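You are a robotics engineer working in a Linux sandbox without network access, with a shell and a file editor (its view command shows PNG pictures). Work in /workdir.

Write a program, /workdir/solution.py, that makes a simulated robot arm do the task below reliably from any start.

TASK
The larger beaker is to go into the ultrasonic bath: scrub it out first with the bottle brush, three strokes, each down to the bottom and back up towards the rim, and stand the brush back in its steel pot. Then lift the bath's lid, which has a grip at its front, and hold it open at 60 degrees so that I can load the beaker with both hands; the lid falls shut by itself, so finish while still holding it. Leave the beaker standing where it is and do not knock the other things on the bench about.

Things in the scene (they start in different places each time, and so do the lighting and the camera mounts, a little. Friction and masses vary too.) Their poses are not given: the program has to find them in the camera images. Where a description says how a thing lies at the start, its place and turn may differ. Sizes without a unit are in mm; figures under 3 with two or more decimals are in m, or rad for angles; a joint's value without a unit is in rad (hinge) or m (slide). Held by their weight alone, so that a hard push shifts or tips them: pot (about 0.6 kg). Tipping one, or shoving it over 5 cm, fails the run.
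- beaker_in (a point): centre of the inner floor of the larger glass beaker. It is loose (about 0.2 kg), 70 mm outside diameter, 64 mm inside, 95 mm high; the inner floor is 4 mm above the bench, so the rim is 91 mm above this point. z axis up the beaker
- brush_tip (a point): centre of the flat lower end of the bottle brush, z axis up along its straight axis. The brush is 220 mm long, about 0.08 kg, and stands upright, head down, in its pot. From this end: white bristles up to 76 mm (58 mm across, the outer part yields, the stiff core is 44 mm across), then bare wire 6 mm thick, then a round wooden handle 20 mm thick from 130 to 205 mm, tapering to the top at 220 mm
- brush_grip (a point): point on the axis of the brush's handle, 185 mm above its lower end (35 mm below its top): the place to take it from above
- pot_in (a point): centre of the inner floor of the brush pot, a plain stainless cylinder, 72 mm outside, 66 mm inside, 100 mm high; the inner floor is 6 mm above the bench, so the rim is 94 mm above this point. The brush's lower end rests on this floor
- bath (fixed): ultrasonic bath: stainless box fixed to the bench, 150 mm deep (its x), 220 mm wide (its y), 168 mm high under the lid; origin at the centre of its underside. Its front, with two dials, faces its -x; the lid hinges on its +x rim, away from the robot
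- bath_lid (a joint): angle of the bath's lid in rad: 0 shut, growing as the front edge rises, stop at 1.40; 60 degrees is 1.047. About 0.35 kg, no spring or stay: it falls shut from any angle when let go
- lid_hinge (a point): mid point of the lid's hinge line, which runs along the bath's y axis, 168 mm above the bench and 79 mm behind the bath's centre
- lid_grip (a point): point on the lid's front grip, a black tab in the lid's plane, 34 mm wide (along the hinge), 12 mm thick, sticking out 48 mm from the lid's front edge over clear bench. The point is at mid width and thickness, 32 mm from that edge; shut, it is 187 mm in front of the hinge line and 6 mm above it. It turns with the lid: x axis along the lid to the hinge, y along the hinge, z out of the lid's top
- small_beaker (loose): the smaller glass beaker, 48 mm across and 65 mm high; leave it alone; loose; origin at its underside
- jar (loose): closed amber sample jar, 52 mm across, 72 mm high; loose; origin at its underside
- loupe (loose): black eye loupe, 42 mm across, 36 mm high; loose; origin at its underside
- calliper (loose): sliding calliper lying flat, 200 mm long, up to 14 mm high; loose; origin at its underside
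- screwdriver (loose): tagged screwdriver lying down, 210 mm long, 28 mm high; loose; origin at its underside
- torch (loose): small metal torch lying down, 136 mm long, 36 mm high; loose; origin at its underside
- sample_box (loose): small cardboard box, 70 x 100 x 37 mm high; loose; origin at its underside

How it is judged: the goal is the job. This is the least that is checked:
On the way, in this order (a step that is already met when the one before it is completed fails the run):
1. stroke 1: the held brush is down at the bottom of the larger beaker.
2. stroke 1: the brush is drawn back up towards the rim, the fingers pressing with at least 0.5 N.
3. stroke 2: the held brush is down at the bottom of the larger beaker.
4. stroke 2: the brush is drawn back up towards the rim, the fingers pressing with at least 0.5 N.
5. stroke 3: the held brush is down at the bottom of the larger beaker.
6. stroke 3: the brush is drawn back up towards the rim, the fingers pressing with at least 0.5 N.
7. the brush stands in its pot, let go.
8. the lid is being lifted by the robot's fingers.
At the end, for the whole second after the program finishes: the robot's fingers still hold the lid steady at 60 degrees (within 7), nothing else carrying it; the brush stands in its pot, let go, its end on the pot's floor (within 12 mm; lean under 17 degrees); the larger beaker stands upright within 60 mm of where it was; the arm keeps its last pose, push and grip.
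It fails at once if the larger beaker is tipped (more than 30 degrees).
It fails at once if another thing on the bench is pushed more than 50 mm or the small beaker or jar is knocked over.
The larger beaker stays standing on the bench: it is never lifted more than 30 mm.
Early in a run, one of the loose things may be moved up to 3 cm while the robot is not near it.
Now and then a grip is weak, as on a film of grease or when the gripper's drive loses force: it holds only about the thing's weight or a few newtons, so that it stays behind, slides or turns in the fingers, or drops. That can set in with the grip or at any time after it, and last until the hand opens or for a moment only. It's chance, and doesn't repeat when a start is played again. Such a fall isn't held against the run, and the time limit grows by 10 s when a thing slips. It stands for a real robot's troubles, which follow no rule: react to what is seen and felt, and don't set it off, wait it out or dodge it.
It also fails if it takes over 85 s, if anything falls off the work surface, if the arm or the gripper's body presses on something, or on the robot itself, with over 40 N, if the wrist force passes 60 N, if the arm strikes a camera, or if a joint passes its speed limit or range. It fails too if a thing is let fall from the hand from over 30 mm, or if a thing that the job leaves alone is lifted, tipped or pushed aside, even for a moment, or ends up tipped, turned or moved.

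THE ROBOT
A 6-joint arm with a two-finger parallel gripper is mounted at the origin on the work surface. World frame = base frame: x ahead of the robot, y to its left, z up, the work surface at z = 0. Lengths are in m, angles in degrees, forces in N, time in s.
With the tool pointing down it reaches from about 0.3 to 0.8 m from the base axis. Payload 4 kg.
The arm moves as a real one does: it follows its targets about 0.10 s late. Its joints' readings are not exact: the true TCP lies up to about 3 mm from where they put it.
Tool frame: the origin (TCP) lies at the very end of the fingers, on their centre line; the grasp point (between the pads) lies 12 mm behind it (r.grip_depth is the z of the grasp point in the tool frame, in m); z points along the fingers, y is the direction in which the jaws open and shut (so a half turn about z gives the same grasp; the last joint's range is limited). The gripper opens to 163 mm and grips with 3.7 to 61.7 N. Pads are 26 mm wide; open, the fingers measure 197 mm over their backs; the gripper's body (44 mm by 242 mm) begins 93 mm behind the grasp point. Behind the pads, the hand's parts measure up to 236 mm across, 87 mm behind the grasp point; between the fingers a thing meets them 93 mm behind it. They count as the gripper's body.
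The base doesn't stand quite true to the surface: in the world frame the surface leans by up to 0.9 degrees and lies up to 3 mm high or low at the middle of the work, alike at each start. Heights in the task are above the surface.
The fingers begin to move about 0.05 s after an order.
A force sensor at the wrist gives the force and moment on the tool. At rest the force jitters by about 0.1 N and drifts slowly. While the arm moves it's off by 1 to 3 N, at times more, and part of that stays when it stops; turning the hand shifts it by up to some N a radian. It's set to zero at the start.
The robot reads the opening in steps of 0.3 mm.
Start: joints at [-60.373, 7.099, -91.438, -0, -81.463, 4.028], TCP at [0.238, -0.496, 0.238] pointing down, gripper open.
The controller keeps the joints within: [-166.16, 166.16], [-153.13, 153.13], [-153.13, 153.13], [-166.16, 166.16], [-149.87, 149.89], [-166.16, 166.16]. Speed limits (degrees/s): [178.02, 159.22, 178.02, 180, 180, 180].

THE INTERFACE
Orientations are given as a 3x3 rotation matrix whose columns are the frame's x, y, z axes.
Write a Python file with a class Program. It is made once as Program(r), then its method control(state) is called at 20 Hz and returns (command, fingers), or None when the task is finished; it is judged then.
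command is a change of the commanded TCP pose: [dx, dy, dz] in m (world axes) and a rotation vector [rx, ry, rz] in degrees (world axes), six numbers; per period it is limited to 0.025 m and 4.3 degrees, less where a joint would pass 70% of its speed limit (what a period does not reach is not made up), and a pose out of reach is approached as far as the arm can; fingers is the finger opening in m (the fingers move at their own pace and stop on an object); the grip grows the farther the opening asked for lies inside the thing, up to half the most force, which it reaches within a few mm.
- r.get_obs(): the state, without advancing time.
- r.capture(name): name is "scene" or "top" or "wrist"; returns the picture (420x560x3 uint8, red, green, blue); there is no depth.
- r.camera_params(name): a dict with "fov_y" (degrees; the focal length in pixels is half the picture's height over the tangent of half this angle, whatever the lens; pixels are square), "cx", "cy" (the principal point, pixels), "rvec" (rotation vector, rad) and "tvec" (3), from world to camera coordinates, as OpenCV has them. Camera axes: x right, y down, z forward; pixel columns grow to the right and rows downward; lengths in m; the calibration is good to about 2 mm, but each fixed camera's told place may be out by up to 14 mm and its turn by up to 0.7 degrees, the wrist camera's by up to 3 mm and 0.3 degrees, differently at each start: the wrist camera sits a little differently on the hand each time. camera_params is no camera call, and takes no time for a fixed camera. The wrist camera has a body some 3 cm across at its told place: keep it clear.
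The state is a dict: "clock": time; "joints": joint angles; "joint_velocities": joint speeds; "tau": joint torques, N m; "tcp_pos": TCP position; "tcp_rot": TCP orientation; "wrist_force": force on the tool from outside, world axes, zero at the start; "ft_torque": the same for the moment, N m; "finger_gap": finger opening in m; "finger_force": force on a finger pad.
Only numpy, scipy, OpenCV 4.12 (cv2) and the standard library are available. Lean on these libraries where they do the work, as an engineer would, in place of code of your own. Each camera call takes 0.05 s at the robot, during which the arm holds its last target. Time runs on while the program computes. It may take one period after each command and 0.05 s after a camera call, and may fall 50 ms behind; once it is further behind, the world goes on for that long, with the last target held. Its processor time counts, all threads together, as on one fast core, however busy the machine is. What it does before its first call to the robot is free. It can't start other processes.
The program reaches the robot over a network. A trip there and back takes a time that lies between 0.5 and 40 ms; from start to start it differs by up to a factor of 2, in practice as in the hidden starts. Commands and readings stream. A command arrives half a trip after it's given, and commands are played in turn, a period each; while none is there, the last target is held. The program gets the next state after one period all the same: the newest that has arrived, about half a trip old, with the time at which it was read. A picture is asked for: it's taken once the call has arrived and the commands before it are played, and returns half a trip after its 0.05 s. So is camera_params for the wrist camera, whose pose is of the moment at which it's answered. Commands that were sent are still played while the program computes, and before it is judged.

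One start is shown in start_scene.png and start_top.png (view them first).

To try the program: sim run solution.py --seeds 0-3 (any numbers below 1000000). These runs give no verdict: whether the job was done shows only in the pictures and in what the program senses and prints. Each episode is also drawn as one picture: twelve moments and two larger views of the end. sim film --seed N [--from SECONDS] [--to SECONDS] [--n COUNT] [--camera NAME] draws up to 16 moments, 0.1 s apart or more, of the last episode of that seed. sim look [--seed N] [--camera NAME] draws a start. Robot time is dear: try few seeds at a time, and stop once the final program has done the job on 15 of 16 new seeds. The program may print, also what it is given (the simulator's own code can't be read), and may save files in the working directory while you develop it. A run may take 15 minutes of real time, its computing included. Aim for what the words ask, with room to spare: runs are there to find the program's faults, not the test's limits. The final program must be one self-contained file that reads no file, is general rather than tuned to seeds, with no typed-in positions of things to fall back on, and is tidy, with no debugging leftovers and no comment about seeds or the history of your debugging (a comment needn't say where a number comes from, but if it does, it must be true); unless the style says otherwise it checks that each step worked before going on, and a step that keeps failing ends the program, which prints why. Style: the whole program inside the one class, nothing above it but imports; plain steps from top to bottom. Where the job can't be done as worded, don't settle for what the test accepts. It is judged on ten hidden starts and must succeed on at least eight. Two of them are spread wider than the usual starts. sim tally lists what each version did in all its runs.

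View /workdir/start_scene.png

View /workdir/start_top.png

```bash
cd /workdir; ls -la; sim --help; sim run --help; sim look --help; sim film --help; nproc; python3 -c "import cv2,scipy,numpy;print(cv2.__version__,scipy.__version__,numpy.__version__)"
```

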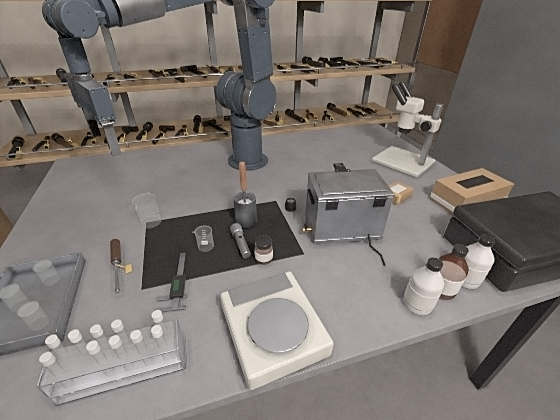

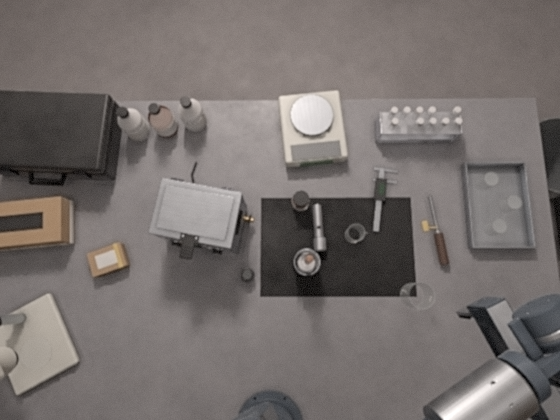

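```text
total 664
drwxr-xr-x  3 agent agent   4096 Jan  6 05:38 .
drwxr-xr-x 23 root  root    4096 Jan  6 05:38 ..
drwxr-xr-x  2 agent agent   4096 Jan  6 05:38 pics
-rw-r--r--  1 agent agent 354686 Jan  1  1970 start_scene.png
-rw-r--r--  1 agent agent 310678 Jan  1  1970 start_top.png
usage: sim [-h] {run,look,film,tally} ...

positional arguments:
  {run,look,film,tally}

options:
  -h, --help            show this help message and exit
usage: sim run [-h] [--seeds SEEDS] [--film] program

positional arguments:
  program

options:
  -h, --help     show this help message and exit
  --seeds SEEDS
  --film
usage: sim look [-h] [--seed SEED] [--camera CAMERA]

options:
  -h, --help       show this help message and exit
  --seed SEED
  --camera CAMERA
usage: sim film [-h] [--seed SEED] [--from START] [--to STOP] [--n N]
                [--camera CAMERA]

options:
  -h, --help       show this help message and exit
  --seed SEED
  --from START
  --to STOP
  --n N
  --camera CAMERA
4
4.12.0 1.16.1 2.3.5
```

```bash
cd /workdir; ls pics; for s in 1 2 3; do sim look --seed $s; done; sim look --seed 1 --camera wrist; sim look --seed 1 --camera top; ls -la pics; sim tally
```

```text
picture: /workdir/pics/look_1.png
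picture: /workdir/pics/look_2.png
picture: /workdir/pics/look_3.png
picture: /workdir/pics/look_4.png
picture: /workdir/pics/look_5.png
total 1644
drwxr-xr-x 2 agent agent   4096 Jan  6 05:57 .
drwxr-xr-x 3 agent agent   4096 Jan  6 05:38 ..
-rw-r--r-- 1 agent agent 361525 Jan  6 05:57 look_1.png
-rw-r--r-- 1 agent agent 358319 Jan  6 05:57 look_2.png
-rw-r--r-- 1 agent agent 361258 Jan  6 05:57 look_3.png
-rw-r--r-- 1 agent agent 276455 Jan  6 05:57 look_4.png
-rw-r--r-- 1 agent agent 305206 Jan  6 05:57 look_5.png
no runs yet
```

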